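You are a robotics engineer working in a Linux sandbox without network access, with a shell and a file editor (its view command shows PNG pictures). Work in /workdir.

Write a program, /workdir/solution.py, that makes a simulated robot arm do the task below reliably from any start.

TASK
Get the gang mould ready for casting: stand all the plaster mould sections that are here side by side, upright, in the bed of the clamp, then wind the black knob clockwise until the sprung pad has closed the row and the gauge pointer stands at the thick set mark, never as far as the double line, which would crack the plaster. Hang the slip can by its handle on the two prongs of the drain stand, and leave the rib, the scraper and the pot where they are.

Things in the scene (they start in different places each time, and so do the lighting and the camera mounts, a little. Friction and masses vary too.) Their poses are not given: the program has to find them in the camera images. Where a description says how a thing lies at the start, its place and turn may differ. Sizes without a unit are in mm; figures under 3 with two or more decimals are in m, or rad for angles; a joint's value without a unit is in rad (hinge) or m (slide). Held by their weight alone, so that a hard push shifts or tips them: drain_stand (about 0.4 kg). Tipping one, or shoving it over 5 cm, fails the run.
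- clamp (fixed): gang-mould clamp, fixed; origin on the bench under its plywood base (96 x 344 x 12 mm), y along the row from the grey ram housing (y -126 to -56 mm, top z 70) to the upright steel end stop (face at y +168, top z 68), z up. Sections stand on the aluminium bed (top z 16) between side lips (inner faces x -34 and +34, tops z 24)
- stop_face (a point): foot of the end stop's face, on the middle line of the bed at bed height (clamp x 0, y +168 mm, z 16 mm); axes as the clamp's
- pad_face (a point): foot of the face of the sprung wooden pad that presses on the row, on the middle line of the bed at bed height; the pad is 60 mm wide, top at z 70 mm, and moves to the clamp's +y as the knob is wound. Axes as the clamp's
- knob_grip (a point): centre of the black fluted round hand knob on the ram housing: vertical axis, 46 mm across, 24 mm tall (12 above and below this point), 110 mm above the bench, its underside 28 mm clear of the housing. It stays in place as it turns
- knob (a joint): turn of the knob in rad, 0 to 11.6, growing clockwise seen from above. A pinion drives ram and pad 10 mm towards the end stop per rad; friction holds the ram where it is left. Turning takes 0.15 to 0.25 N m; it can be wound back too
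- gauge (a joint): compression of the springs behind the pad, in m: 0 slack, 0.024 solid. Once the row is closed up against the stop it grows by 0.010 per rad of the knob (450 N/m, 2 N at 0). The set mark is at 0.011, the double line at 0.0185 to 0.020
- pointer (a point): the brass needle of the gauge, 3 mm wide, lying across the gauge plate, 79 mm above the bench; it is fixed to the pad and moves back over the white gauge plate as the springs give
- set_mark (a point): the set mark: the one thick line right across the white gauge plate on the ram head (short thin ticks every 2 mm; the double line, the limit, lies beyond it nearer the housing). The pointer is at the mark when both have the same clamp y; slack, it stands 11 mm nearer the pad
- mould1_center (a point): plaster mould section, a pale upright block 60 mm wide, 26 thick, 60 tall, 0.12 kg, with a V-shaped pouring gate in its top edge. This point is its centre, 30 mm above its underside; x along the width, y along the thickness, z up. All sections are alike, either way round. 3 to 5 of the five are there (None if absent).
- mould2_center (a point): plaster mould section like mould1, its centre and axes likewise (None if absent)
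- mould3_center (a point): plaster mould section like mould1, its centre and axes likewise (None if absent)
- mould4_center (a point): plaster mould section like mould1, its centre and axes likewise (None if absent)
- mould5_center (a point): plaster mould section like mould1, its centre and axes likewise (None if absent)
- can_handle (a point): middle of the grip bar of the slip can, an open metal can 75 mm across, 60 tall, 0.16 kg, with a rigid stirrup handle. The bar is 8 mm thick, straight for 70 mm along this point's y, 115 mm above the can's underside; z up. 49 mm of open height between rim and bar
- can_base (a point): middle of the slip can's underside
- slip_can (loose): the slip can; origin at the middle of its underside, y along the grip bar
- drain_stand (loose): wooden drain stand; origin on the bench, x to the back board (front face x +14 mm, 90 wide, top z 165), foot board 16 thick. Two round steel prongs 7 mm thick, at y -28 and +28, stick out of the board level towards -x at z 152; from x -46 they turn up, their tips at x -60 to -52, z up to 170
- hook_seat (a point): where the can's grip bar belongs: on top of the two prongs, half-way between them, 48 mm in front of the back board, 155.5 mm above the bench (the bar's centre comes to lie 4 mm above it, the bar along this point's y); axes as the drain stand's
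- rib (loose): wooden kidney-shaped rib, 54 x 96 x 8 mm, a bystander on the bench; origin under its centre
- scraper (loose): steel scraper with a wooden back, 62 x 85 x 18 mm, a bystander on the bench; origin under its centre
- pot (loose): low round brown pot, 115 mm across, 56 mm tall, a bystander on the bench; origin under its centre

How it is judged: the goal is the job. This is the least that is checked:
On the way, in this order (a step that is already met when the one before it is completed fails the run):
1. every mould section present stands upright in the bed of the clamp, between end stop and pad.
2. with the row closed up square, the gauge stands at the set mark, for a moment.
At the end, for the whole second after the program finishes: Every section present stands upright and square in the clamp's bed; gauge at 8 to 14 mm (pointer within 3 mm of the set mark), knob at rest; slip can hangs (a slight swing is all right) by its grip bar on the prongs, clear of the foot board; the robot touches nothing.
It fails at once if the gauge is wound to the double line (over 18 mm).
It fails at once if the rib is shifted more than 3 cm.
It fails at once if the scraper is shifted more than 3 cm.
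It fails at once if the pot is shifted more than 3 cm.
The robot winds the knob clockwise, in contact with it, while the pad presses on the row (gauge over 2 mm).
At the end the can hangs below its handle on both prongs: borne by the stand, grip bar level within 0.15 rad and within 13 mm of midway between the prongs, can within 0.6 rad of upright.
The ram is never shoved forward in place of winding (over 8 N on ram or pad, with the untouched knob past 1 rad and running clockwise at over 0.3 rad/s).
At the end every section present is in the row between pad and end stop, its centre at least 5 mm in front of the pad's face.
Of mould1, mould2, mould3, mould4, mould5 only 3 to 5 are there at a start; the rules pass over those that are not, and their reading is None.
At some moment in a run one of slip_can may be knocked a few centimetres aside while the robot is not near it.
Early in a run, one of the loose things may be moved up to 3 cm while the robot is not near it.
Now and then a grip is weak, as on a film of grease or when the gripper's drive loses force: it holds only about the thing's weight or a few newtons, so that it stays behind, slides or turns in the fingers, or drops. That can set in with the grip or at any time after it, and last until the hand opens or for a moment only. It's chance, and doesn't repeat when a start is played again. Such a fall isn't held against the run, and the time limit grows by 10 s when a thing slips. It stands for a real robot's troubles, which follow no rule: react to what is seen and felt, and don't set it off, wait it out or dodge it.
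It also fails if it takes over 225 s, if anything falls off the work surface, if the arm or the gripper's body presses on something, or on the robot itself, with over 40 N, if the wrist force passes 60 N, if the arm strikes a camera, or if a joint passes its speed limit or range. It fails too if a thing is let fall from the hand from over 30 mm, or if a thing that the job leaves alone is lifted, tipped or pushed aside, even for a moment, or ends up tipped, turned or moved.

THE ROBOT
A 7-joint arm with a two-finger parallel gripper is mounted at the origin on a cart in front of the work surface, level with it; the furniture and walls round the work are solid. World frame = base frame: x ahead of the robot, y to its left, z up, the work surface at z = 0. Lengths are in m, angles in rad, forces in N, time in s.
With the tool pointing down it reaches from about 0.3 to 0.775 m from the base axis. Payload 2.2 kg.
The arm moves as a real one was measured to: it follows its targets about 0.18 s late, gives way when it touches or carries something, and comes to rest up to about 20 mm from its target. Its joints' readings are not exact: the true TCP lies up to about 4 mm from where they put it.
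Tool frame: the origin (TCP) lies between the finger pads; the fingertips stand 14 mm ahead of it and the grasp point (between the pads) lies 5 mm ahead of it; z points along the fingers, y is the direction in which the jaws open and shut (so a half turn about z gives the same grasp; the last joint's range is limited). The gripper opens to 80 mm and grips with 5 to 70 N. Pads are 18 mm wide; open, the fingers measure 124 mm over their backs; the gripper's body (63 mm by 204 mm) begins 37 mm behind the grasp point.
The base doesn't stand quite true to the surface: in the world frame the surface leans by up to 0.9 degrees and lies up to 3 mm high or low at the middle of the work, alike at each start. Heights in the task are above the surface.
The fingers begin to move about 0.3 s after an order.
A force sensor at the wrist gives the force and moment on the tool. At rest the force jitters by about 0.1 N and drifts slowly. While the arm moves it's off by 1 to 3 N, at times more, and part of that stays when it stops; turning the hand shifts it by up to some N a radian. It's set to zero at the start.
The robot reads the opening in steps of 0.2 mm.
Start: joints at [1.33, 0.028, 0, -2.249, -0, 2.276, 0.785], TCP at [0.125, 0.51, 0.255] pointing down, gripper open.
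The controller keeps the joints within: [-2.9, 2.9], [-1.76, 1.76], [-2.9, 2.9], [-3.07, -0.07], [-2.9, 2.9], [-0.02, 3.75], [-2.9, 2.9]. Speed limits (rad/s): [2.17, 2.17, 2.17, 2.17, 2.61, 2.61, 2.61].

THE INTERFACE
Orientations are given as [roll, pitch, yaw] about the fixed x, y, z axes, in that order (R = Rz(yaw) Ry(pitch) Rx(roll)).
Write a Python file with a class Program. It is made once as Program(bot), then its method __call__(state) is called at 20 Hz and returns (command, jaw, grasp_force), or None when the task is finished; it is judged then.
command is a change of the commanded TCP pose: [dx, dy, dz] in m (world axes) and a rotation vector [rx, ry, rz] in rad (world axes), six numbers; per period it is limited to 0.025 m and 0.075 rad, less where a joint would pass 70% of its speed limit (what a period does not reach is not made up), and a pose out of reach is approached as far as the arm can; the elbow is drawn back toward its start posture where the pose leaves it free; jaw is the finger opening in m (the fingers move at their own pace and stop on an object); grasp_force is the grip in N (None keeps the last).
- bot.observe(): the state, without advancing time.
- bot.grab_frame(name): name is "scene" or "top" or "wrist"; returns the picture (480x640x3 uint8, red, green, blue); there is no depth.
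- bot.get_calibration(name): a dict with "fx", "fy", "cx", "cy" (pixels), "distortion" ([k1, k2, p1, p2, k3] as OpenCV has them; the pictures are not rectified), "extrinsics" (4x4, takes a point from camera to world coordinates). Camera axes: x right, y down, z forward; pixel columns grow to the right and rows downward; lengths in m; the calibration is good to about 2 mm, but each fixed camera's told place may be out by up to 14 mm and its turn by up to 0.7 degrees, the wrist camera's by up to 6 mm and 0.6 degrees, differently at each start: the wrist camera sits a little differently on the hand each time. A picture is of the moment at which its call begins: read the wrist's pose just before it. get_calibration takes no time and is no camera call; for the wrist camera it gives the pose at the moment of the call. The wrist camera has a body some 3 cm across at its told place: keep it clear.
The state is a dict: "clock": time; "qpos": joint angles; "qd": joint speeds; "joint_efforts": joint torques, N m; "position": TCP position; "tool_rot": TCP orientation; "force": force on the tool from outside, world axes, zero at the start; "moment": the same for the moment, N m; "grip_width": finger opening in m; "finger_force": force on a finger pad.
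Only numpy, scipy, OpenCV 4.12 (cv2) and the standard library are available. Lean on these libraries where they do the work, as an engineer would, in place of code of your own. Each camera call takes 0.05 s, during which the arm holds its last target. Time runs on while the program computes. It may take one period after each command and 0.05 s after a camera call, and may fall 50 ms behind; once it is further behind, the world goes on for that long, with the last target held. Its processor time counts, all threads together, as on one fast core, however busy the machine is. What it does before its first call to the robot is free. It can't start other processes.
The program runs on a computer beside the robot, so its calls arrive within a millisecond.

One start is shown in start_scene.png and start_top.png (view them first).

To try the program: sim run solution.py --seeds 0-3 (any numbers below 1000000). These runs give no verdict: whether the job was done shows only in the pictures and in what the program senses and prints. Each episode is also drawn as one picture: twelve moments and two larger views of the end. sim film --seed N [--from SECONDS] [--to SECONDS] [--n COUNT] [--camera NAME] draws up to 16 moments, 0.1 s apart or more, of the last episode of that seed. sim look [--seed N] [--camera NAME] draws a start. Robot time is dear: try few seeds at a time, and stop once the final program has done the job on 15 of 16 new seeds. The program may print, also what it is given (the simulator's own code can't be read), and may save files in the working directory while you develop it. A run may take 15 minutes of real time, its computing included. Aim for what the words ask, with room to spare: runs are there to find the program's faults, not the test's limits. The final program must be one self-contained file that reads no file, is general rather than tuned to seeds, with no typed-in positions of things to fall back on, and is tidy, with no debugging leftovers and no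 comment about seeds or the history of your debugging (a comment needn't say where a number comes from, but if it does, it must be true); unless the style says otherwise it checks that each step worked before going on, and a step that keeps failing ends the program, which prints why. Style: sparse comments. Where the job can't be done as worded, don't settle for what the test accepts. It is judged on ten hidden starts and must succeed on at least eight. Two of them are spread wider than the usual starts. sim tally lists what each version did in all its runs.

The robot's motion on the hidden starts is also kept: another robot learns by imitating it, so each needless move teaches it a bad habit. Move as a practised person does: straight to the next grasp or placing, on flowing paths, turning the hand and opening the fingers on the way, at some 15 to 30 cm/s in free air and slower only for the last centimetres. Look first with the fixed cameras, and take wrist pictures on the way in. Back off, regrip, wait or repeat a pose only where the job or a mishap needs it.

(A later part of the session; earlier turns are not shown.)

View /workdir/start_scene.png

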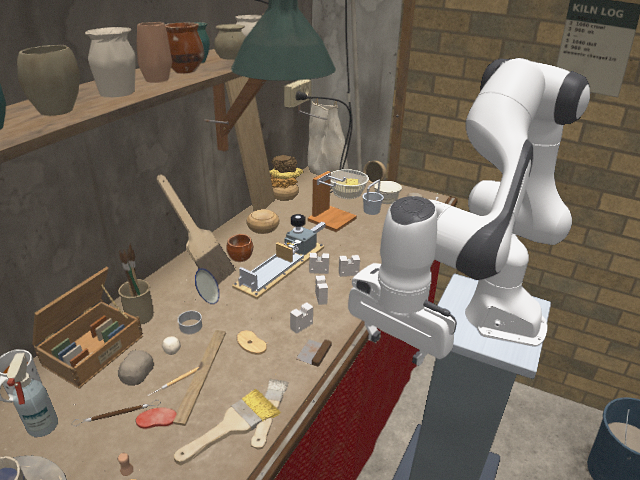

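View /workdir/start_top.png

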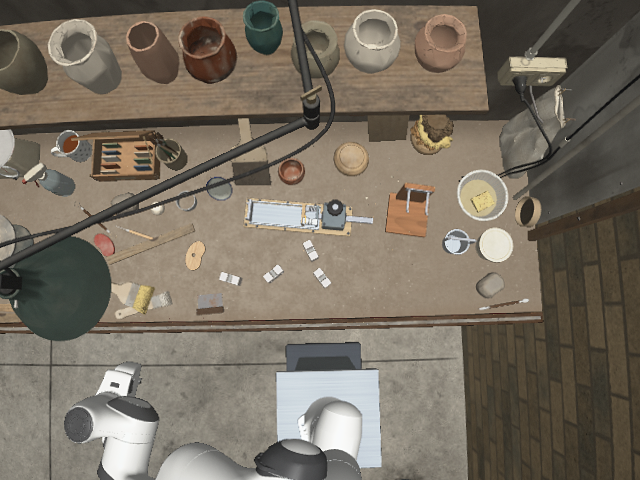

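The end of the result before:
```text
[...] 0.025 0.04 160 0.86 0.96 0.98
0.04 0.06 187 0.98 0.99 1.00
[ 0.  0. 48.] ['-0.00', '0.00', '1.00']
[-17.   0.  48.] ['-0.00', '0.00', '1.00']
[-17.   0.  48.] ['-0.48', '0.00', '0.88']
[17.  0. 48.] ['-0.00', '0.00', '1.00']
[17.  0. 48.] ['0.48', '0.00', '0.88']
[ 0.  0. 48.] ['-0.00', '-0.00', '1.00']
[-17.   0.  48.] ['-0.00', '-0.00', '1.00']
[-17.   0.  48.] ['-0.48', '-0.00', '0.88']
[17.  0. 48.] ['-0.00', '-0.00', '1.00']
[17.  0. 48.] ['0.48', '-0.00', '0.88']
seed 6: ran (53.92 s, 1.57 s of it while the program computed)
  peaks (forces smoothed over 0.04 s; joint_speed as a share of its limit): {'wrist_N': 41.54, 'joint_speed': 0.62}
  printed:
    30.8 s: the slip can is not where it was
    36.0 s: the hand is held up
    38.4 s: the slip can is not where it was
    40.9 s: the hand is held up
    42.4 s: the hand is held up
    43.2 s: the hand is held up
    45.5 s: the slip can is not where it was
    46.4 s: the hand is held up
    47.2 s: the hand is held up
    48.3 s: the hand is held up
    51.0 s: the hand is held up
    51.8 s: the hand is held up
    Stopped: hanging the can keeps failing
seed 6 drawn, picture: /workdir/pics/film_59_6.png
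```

```bash
cd /workdir && python3 dev/show.py 6 phases | awk '$1>28'; python3 dev/show.py 6 notes 28 46; python3 dev/show.py 6 log 28 37 4; python3 dev/show.py 6 pics 28 42 locate,search
```

View /workdir/dev/m.png

```text
30.82 let_go/release [-1.5  0.6  0.7]
30.88 let_go/until [-1.6  0.6  0.3]
31.18 hang_can/search/fly [-1.3  0.7 -0.4]
31.77 hang_can/search/until [ 1.2 -4.2  1.4]
32.32 hang_can/search/fly [ 0.7 -2.1 -2.9]
32.92 hang_can/search/until [-3.2 -0.1  7.8]
33.48 hang_can/search/fly [ 0.4 -0.6 -3.2]
34.08 hang_can/search/until [-2.   0.2  9.1]
34.64 hang_can/pick/fly [ 0.9 -0.6 -3.2]
36.04 let_go/release [ -1.7   2.6 -18.9]
36.09 let_go/until [ -2.   3. -23.]
36.69 hang_can/pick/fly [-1.8 -0.2 -1.5]
38.44 let_go/release [-2.2 -0.2 -2.2]
38.49 let_go/until [-2.2 -0.2 -2.2]
38.79 hang_can/search/fly [-2.  -0.1 -2.1]
39.39 hang_can/search/until [ 9.  -3.  10.9]
40.06 hang_can/pick/fly [ 7.2 -0.3  7. ]
40.86 let_go/release [-0.6  5.5 -8.1]
40.91 let_go/until [ -1.    6.7 -12.9]
41.46 hang_can/pick/fly [-0.3  1.2 -8.4]
42.36 let_go/release [  0.6   4.7 -16.6]
42.41 let_go/until [  0.2   5.1 -20.6]
43.01 hang_can/pick/fly [ 0.9  0.2 -2.2]
43.16 let_go/release [ 1.4 -1.1  6. ]
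43.21 let_go/until [ 1.4 -1.3  6. ]
43.76 hang_can/pick/fly [ 0.6 -0.2 -2.6]
45.51 let_go/release [-0.2  1.4 -2.7]
45.56 let_go/until [-0.2  1.4 -2.7]
45.86 hang_can/search/fly [-0.4  1.3 -2.7]
46.41 let_go/release [ 2.5 -9.9 15.9]
46.46 let_go/until [  2.4 -11.4  20.1]
47.06 hang_can/search/fly [-4.3  4.1  0.7]
47.21 let_go/release [-2.7  4.9 -4. ]
47.26 let_go/until [-2.9  5.1 -4.3]
47.86 hang_can/search/fly [-0.8 -1.9  4.9]
48.31 let_go/release [ 0.8 -6.8  9.8]
48.36 let_go/until [ 0.9 -7.9 12.3]
48.96 hang_can/search/fly [-2.6  2.4  2.3]
49.56 hang_can/search/until [ 1.6 -8.4 18.3]
50.18 hang_can/pick/fly [ 1.4 -3.3 13.3]
51.03 let_go/release [ -0.9   7.7 -11.7]
51.08 let_go/until [ -0.9   8.3 -15.9]
51.63 hang_can/pick/fly [-0.1  0.9 -7.7]
51.83 let_go/release [ 1.7 -2.5  7. ]
51.88 let_go/until [ 1.8 -2.7  7.1]
52.43  [ 1.1 -1.1 -0.5]
28.23 locate s3 [579.7 141.7   7.3] [ -8.7  -6.5 154. ] 0.4 tcp [554.   70.4 156.8] 
29.38 locate can [ 400.9 -310.7   -1.9] [  -1.4   -5.8 -175.6] 0.36 tcp [ 437.1 -213.3  170.9] 
29.38 locate can [ 402.1 -306.7    0.5] [  -9.    -3.4 -167.8] 0.38 tcp [ 437.1 -213.3  170.9] 
29.38 locate stand [ 638.8 -273.5    5.6] [-0.5 -0.  87.3] 0.82 tcp [ 437.1 -213.3  170.9] 
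29.73 locate can [ 361.9 -363.5   -4. ] [-1.1 -3.3 90.6] 0.21 tcp [ 411.6 -283.4  172.1] 
29.73 locate can [ 360.9 -363.6   -4.8] [   3.9   -0.6 -151.6] 0.22 tcp [ 411.6 -283.4  172.1] 
29.73 locate s0 [ 379.  -230.3   -4.2] [  -0.1    0.  1262. ] 0.93 tcp [ 411.6 -283.4  172.1] 
30.02 locate can [ 357.  -224.2   -9.4] [ -3.5  -9.6 -34.9] 0.19 tcp [ 399.7 -311.2  168.8] 
30.02 locate can [ 355.4 -225.2  -13. ] [ -0.9 -10.4 -27.5] 0.23 tcp [ 399.7 -311.2  168.8] 
30.32 locate can [ 356.9 -223.6   -9.6] [ -1.7  -7.4 -32.9] 0.19 tcp [ 401.  -310.1  168.8] 
30.32 locate can [ 354.2 -226.   -14.5] [ -1.6  -6.7 -29.2] 0.25 tcp [ 401.  -310.1  168.8] 
30.62 locate can [ 356.6 -223.8  -10. ] [ -1.2  -5.4 -34.8] 0.19 tcp [ 401.2 -309.7  168.5] 
30.62 locate can [ 354.5 -224.5  -14.1] [  0.7  -4.7 -28.5] 0.25 tcp [ 401.2 -309.7  168.5] 
31.12 locate can [ 393.  -311.5   -3.2] [   0.2   -0.1 -237.6] 0.06 tcp [ 402.  -309.3  171.1] 
32.08 search [None, None, 0]
33.22 search [None, None, 0]
34.38 search slip can110 [ 388.9 -364.5   -0.8] [-0.  -0.7 76.6] 0.8 tcp [ 392.6 -337.7  330.2] 
34.69 locate can [ 390.  -364.2    0.1] [ -0.8 -11.8  72.4] 0.81 tcp [ 392.8 -337.3  330. ] 
34.69 locate can [ 390.1 -364.     0.4] [  0.2 -13.2  72.2] 0.8 tcp [ 392.8 -337.3  330. ] 
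34.69 locate stand [ 640.3 -279.2    0.6] [-2.2 -0.2 89.1] 0.81 tcp [ 392.8 -337.3  330. ] 
35.24 locate can [ 390.  -364.1    0. ] [-0.  -9.3 80.5] 0.77 tcp [ 390.9 -343.6  299. ] 
35.24 locate can [ 390.  -364.1   -0. ] [-0.4 -9.  80.6] 0.77 tcp [ 390.9 -343.6  299. ] 
35.24 locate s0 [ 378.6 -230.8   -4.9] [  -0.1    0.  1264.9] 0.93 tcp [ 390.9 -343.6  299. ] 
35.64 locate can [ 390.3 -364.3   -0.8] [-0.8 -5.9 69.7] 0.51 tcp [ 389.5 -358.6  212.6] 
35.64 locate can [ 390.3 -364.3   -0.8] [-0.8 -5.9 69.7] 0.51 tcp [ 389.5 -358.6  212.6] 
35.99 locate can [ 392.4 -366.    -1.2] [ 0.1 -5.7 76.7] 0.44 tcp [ 390.4 -366.5  175.1] 
35.99 locate can [ 392.4 -366.    -1.2] [ 0.1 -5.7 76.7] 0.44 tcp [ 390.4 -366.5  175.1] 
36.74 locate can [ 394.4 -366.6   -0.9] [ -1.1 -17.3  45.1] 0.44 tcp [ 390.  -364.5  176.1] 
36.74 locate can [ 394.4 -366.6   -0.9] [ -1.1 -17.3  45.1] 0.44 tcp [ 390.  -364.5  176.1] 
37.04 locate can [ 342.  -316.8   -2.6] [  0.   -0.2 -12.5] 0.26 tcp [ 390.6 -364.9  181.8] 
37.04 locate can [ 339.5 -320.2   -5. ] [-1.  11.  -8.6] 0.25 tcp [ 390.6 -364.9  181.8] 
37.34 locate can [ 394.2 -366.9   -0.9] [  -0.6  -13.9 -269.8] 0.34 tcp [ 391.3 -363.2  175.8] 
37.64 locate can [ 394.3 -366.7   -0.8] [ -3.1 -11.7  64.5] 0.43 tcp [ 392.2 -363.7  175.5] 
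37.94 locate can [ 394.1 -366.8   -1. ] [ -2.7 -10.4  66.6] 0.43 tcp [ 392.1 -363.9  175.5] 
38.24 locate can [ 394.2 -366.7   -1. ] [ -1.9 -11.7  64.4] 0.44 tcp [ 392.  -364.1  175.4] 
38.74 locate can [ 393.2 -366.9   -1.4] [ -1.2   2.9 110.2] 0.42 tcp [ 391.7 -364.1  175.4] 
39.74 search slip can110 [ 391.7 -369.7   -1. ] [-0.1 -0.9 58.3] 0.76 tcp [ 385.2 -393.9  199.7] 
40.11 locate can [ 392.2 -369.8   -0.9] [-2.3 -8.  71.8] 0.81 tcp [ 385.2 -393.9  199.7] 
40.11 locate can [ 392.3 -369.9   -0.9] [-5.7 -9.9 82.9] 0.77 tcp [ 385.2 -393.9  199.7] 
40.46 locate can [ 392.2 -370.    -0.8] [-8.2 -8.8 79.1] 0.78 tcp [ 386.4 -390.9  198.5] 
40.46 locate can [ 392.2 -370.    -0.8] [-8.2 -8.8 79.1] 0.78 tcp [ 386.4 -390.9  198.5] 
40.76 locate can [ 392.1 -369.8   -1.2] [-8.3 -2.2 79.7] 0.51 tcp [ 389.9 -375.9  175. ] 
40.76 locate can [ 392.1 -369.8   -1.2] [-8.3 -2.2 79.7] 0.51 tcp [ 389.9 -375.9  175. ] 
41.51 locate can [ 393.4 -370.5   -1. ] [-8.1 -5.4 86.1] 0.51 tcp [ 389.6 -375.5  175.6] 
41.51 locate can [ 393.4 -370.5   -1. ] [-8.1 -5.4 86.1] 0.51 tcp [ 389.6 -375.5  175.6] 
41.81 locate can [ 393.5 -370.5   -1. ] [-7.1 -5.7 86.1] 0.5 tcp [ 388.7 -375.2  175.8] 
41.81 locate can [ 393.5 -370.5   -1. ] [-7.1 -5.7 86.1] 0.5 tcp [ 388.7 -375.2  175.8] 
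42.11 locate can [ 393.8 -369.9   -1.1] [-5.7 -4.3 90.5] 0.49 tcp [ 389.5 -374.4  175.4] 
42.11 locate can [ 393.8 -369.9   -1.1] [-5.7 -4.3 90.5] 0.49 tcp [ 389.5 -374.4  175.4] 
43.06 locate can [ 394.  -369.7   -1. ] [ -5.5  -1.5 108.9] 0.45 tcp [ 389.3 -373.8  175.5] 
43.81 locate can [ 394.1 -370.2   -0.9] [ -7.6   4.1 102.4] 0.46 tcp [ 389.9 -373.8  175.4] 
44.11 locate can [ 394.  -370.4   -0.9] [ -7.5   6.9 101.9] 0.46 tcp [ 390.1 -374.   175.4] 
44.41 locate can [ 394.2 -369.8   -0.7] [-6.3 13.5 99.1] 0.47 tcp [ 391.  -373.1  175.5] 
44.71 locate can [ 394.6 -369.4   -0.3] [-8.2 13.9 50.7] 0.46 tcp [ 392.1 -372.1  175.6] 
45.01 locate can [ 394.7 -369.1   -0.3] [-7.1 16.3 65.1] 0.44 tcp [ 392.6 -371.6  175.7] 
45.31 locate can [ 397.  -369.2   -0.4] [  -8.2  -29.5 -261.7] 0.39 tcp [ 392.8 -371.3  175.7] 
45.81 locate can [ 395.3 -368.8   -0.5] [-7.3  9.8 14.1] 0.43 tcp [ 393.1 -371.   175.7] 
28.12 [564.2  93.7 144.2] 1.67 v27 [-0.7  1.9 -1.7] F [-1.4  2.1 -0.6] Mz0.01 w59.7 f40 cpu2 load_section/hang_can/pick/fly
28.38 [538.8  33.  169. ] 1.63 v24 [ 1.4  4.7 -0.9] F [-0.2 -1.2  0.4] Mz-0.00 w59.7 f40 cpu2 load_section/hang_can/pick/fly
28.57 [519.8  -5.7 170.6] 1.59 v23 [ 2.4 -1.4  0.2] F [-1.2  0.9 -0.9] Mz-0.00 w59.7 f40 cpu1 load_section/hang_can/pick/fly
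28.77 [501.2 -58.2 168.5] 1.55 v30 [-0.  -0.8  2.3] F [-0.5  1.  -2.4] Mz0.02 w59.7 f40 cpu2 load_section/hang_can/pick/fly
28.98 [ 480.3 -110.6  169.8] 1.51 v27 [-0.1 -0.4  0.9] F [-0.7  0.5 -1.4] Mz0.00 w59.7 f40 cpu4 load_section/hang_can/pick/fly
29.18 [ 459.2 -161.4  170.7] 1.46 v28 [ 0.2 -1.5  0.1] F [ 0.4  0.5 -1.7] Mz0.01 w59.7 f40 cpu2 load_section/hang_can/pick/fly
29.43 [ 430.9 -225.7  171. ] 1.41 v27 [ 2.9 -0.7 -0.3] F [-0.1  0.4 -0.2] Mz0.01 w59.7 f40 cpu113 load_section/hang_can/pick/fly
29.62 [ 416.1 -266.7  172.6] 1.37 v17 [ 0.6 -2.1 -1.9] F [ 0.5 -0.2 -1.1] Mz0.01 w59.7 f40 cpu3 load_section/hang_can/pick/fly
29.88 [ 403.4 -305.   169.8] 1.34 v11 [-0.8  1.2  0.9] F [-0.4 -0.7 -0.9] Mz0.00 w59.7 f40 cpu3 load_section/hang_can/pick/fly
30.12 [ 400.3 -310.9  168.9] 1.34 v1 [0.3 2.2 1.8] F [-0.2  0.4 -0.9] Mz0.00 w59.7 f40 cpu2 load_section/hang_can/pick/fly
30.38 [ 401.  -310.1  168.7] 1.34 v0 [-0.4  1.3  2. ] F [-0.2 -0.2 -1. ] Mz-0.01 w59.7 f40 cpu54 load_section/hang_can/pick/fly
30.57 [ 401.  -309.9  168.5] 1.34 v0 [-0.5  1.1  2.3] F [-0.3  0.1 -1. ] Mz-0.01 w59.7 f40 cpu1 load_section/hang_can/pick/fly
30.82 [ 402.1 -309.3  170. ] 1.34 v1 [-1.5  0.6  0.7] F [ 0.1  0.1 -1. ] Mz0.01 w59.7 f40 cpu1 let_go/release
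31.02 [ 402.2 -309.2  171. ] 1.34 v0 [-1.6  0.5 -0.3] F [-0.1  0.3 -0.7] Mz0.00 w59.7 f40 cpu1 let_go/until
31.27 [ 401.8 -309.6  171.2] 1.35 v0 [-1.2  0.8 -0.5] F [-0.2  0.1 -0.9] Mz0.02 w59.7 f40 cpu2 hang_can/search/fly
31.48 [ 401.2 -310.   172.3] 1.35 v3 [-0.7  0.9 -1.1] F [-0.3  0.2 -1.4] Mz-0.00 w59.7 f40 cpu1 hang_can/search/fly
31.68 [ 396.5 -318.3  184.8] 1.34 v13 [ 1.3 -2.4  0.7] F [-0.1  0.7 -2.2] Mz-0.01 w59.7 f40 cpu1 hang_can/search/fly
31.88 [ 392.6 -333.1  204.8] 1.33 v9 [ 1.6 -3.3 -0.2] F [ 0.  -0.5  0.2] Mz0.00 w59.7 f40 cpu2 hang_can/search/until
32.32 [ 393.  -335.9  209.6] 1.34 v1 [ 0.7 -2.1 -2.9] F [-0.2 -0.1 -0.7] Mz-0.01 w59.7 f40 cpu281 hang_can/search/fly
32.52 [ 392.4 -336.5  209.6] 1.34 v2 [ 1.3 -1.4 -2.9] F [-0.2  0.3 -0.7] Mz0.00 w59.7 f40 cpu1 hang_can/search/fly
32.72 [ 393.3 -338.9  214.2] 1.34 v8 [0.4 1.  0.6] F [-0.4 -0.  -2.7] Mz-0.01 w59.7 f40 cpu3 hang_can/search/fly
32.92 [ 397.  -337.9  242.8] 1.35 v19 [-3.2 -0.1  7.8] F [ 0.6  1.  -1.9] Mz0.00 w59.7 f40 cpu1 hang_can/search/until
33.12 [ 393.4 -337.5  268.6] 1.34 v5 [ 0.3 -0.5 -1.9] F [-0.3  0.5  0.5] Mz0.01 w59.7 f40 cpu3 hang_can/search/until
33.58 [ 393.5 -337.2  269.9] 1.34 v0 [ 0.3 -0.8 -3.2] F [ 0.   0.2 -0.7] Mz0.00 w59.7 f40 cpu2 hang_can/search/fly
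33.77 [ 392.8 -338.   269.9] 1.34 v1 [ 0.9  0.  -2.5] F [-0.3  0.3 -1.1] Mz-0.01 w59.7 f40 cpu1 hang_can/search/fly
33.98 [ 395.1 -338.6  283.5] 1.34 v15 [-1.4  0.6  7.9] F [-0.1  0.5 -1.9] Mz0.02 w59.7 f40 cpu2 hang_can/search/fly
34.17 [ 394.9 -337.9  318.9] 1.34 v14 [-1.2 -0.1  4.4] F [-0.1 -0.5  0. ] Mz0.00 w59.7 f40 cpu1 hang_can/search/until
34.64 [ 392.8 -337.4  330. ] 1.34 v0 [ 0.9 -0.6 -3.2] F [ 0.2  0.3 -1. ] Mz0.01 w59.7 f40 cpu255 hang_can/pick/fly
34.89 [ 392.6 -337.6  329.9] 1.34 v1 [ 1.1 -0.4 -3.2] F [-0.1  0.3 -1. ] Mz0.00 w59.7 f40 cpu1 hang_can/pick/fly
35.09 [ 391.7 -338.9  320.8] 1.35 v11 [1.8 0.2 1.6] F [0.4 0.6 0.2] Mz-0.01 w59.7 f40 cpu1 hang_can/pick/fly
35.34 [ 390.4 -347.2  278.3] 1.43 v22 [1.7 1.8 3.9] F [-0.1  0.1 -1. ] Mz0.02 w59.7 f40 cpu3 hang_can/pick/fly
35.54 [ 389.8 -354.7  236.3] 1.52 v23 [0.8 1.5 0.4] F [-0.1  0.  -0.9] Mz0.00 w59.7 f40 cpu2 hang_can/pick/fly
35.79 [ 387.9 -363.   180.1] 1.61 v17 [1.2 1.2 4. ] F [-1.4  0.3 -3.3] Mz-0.02 w59.7 f40 cpu2 hang_can/pick/fly
36.04 [ 390.6 -366.8  175. ] 1.65 v1 [ -1.7   2.6 -18.9] F [-6.3  3.8 23.8] Mz-0.03 w59.7 f40 cpu22 let_go/release
36.24 [ 392.2 -368.   175. ] 1.64 v1 [ -2.9   3.8 -35.6] F [-8.8  5.5 37.2] Mz0.01 w59.7 f40 cpu3 let_go/until
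36.44 [ 393.6 -368.7  175.8] 1.64 v0 [ -4.1   4.3 -43.3] F [-6.4  4.2 24.2] Mz0.02 w59.7 f40 cpu1 let_go/until
36.64 [ 391.  -365.8  175.8] 1.64 v2 [-2.2  0.7 -9.1] F [-0.3 -0.1  0.2] Mz-0.01 w59.7 f40 cpu3 let_go/until
36.89 [ 390.  -364.5  179.7] 1.64 v3 [-1.6 -1.   3.2] F [-1.1  0.5 -1.3] Mz-0.02 w59.7 f40 cpu2 hang_can/pick/fly
```

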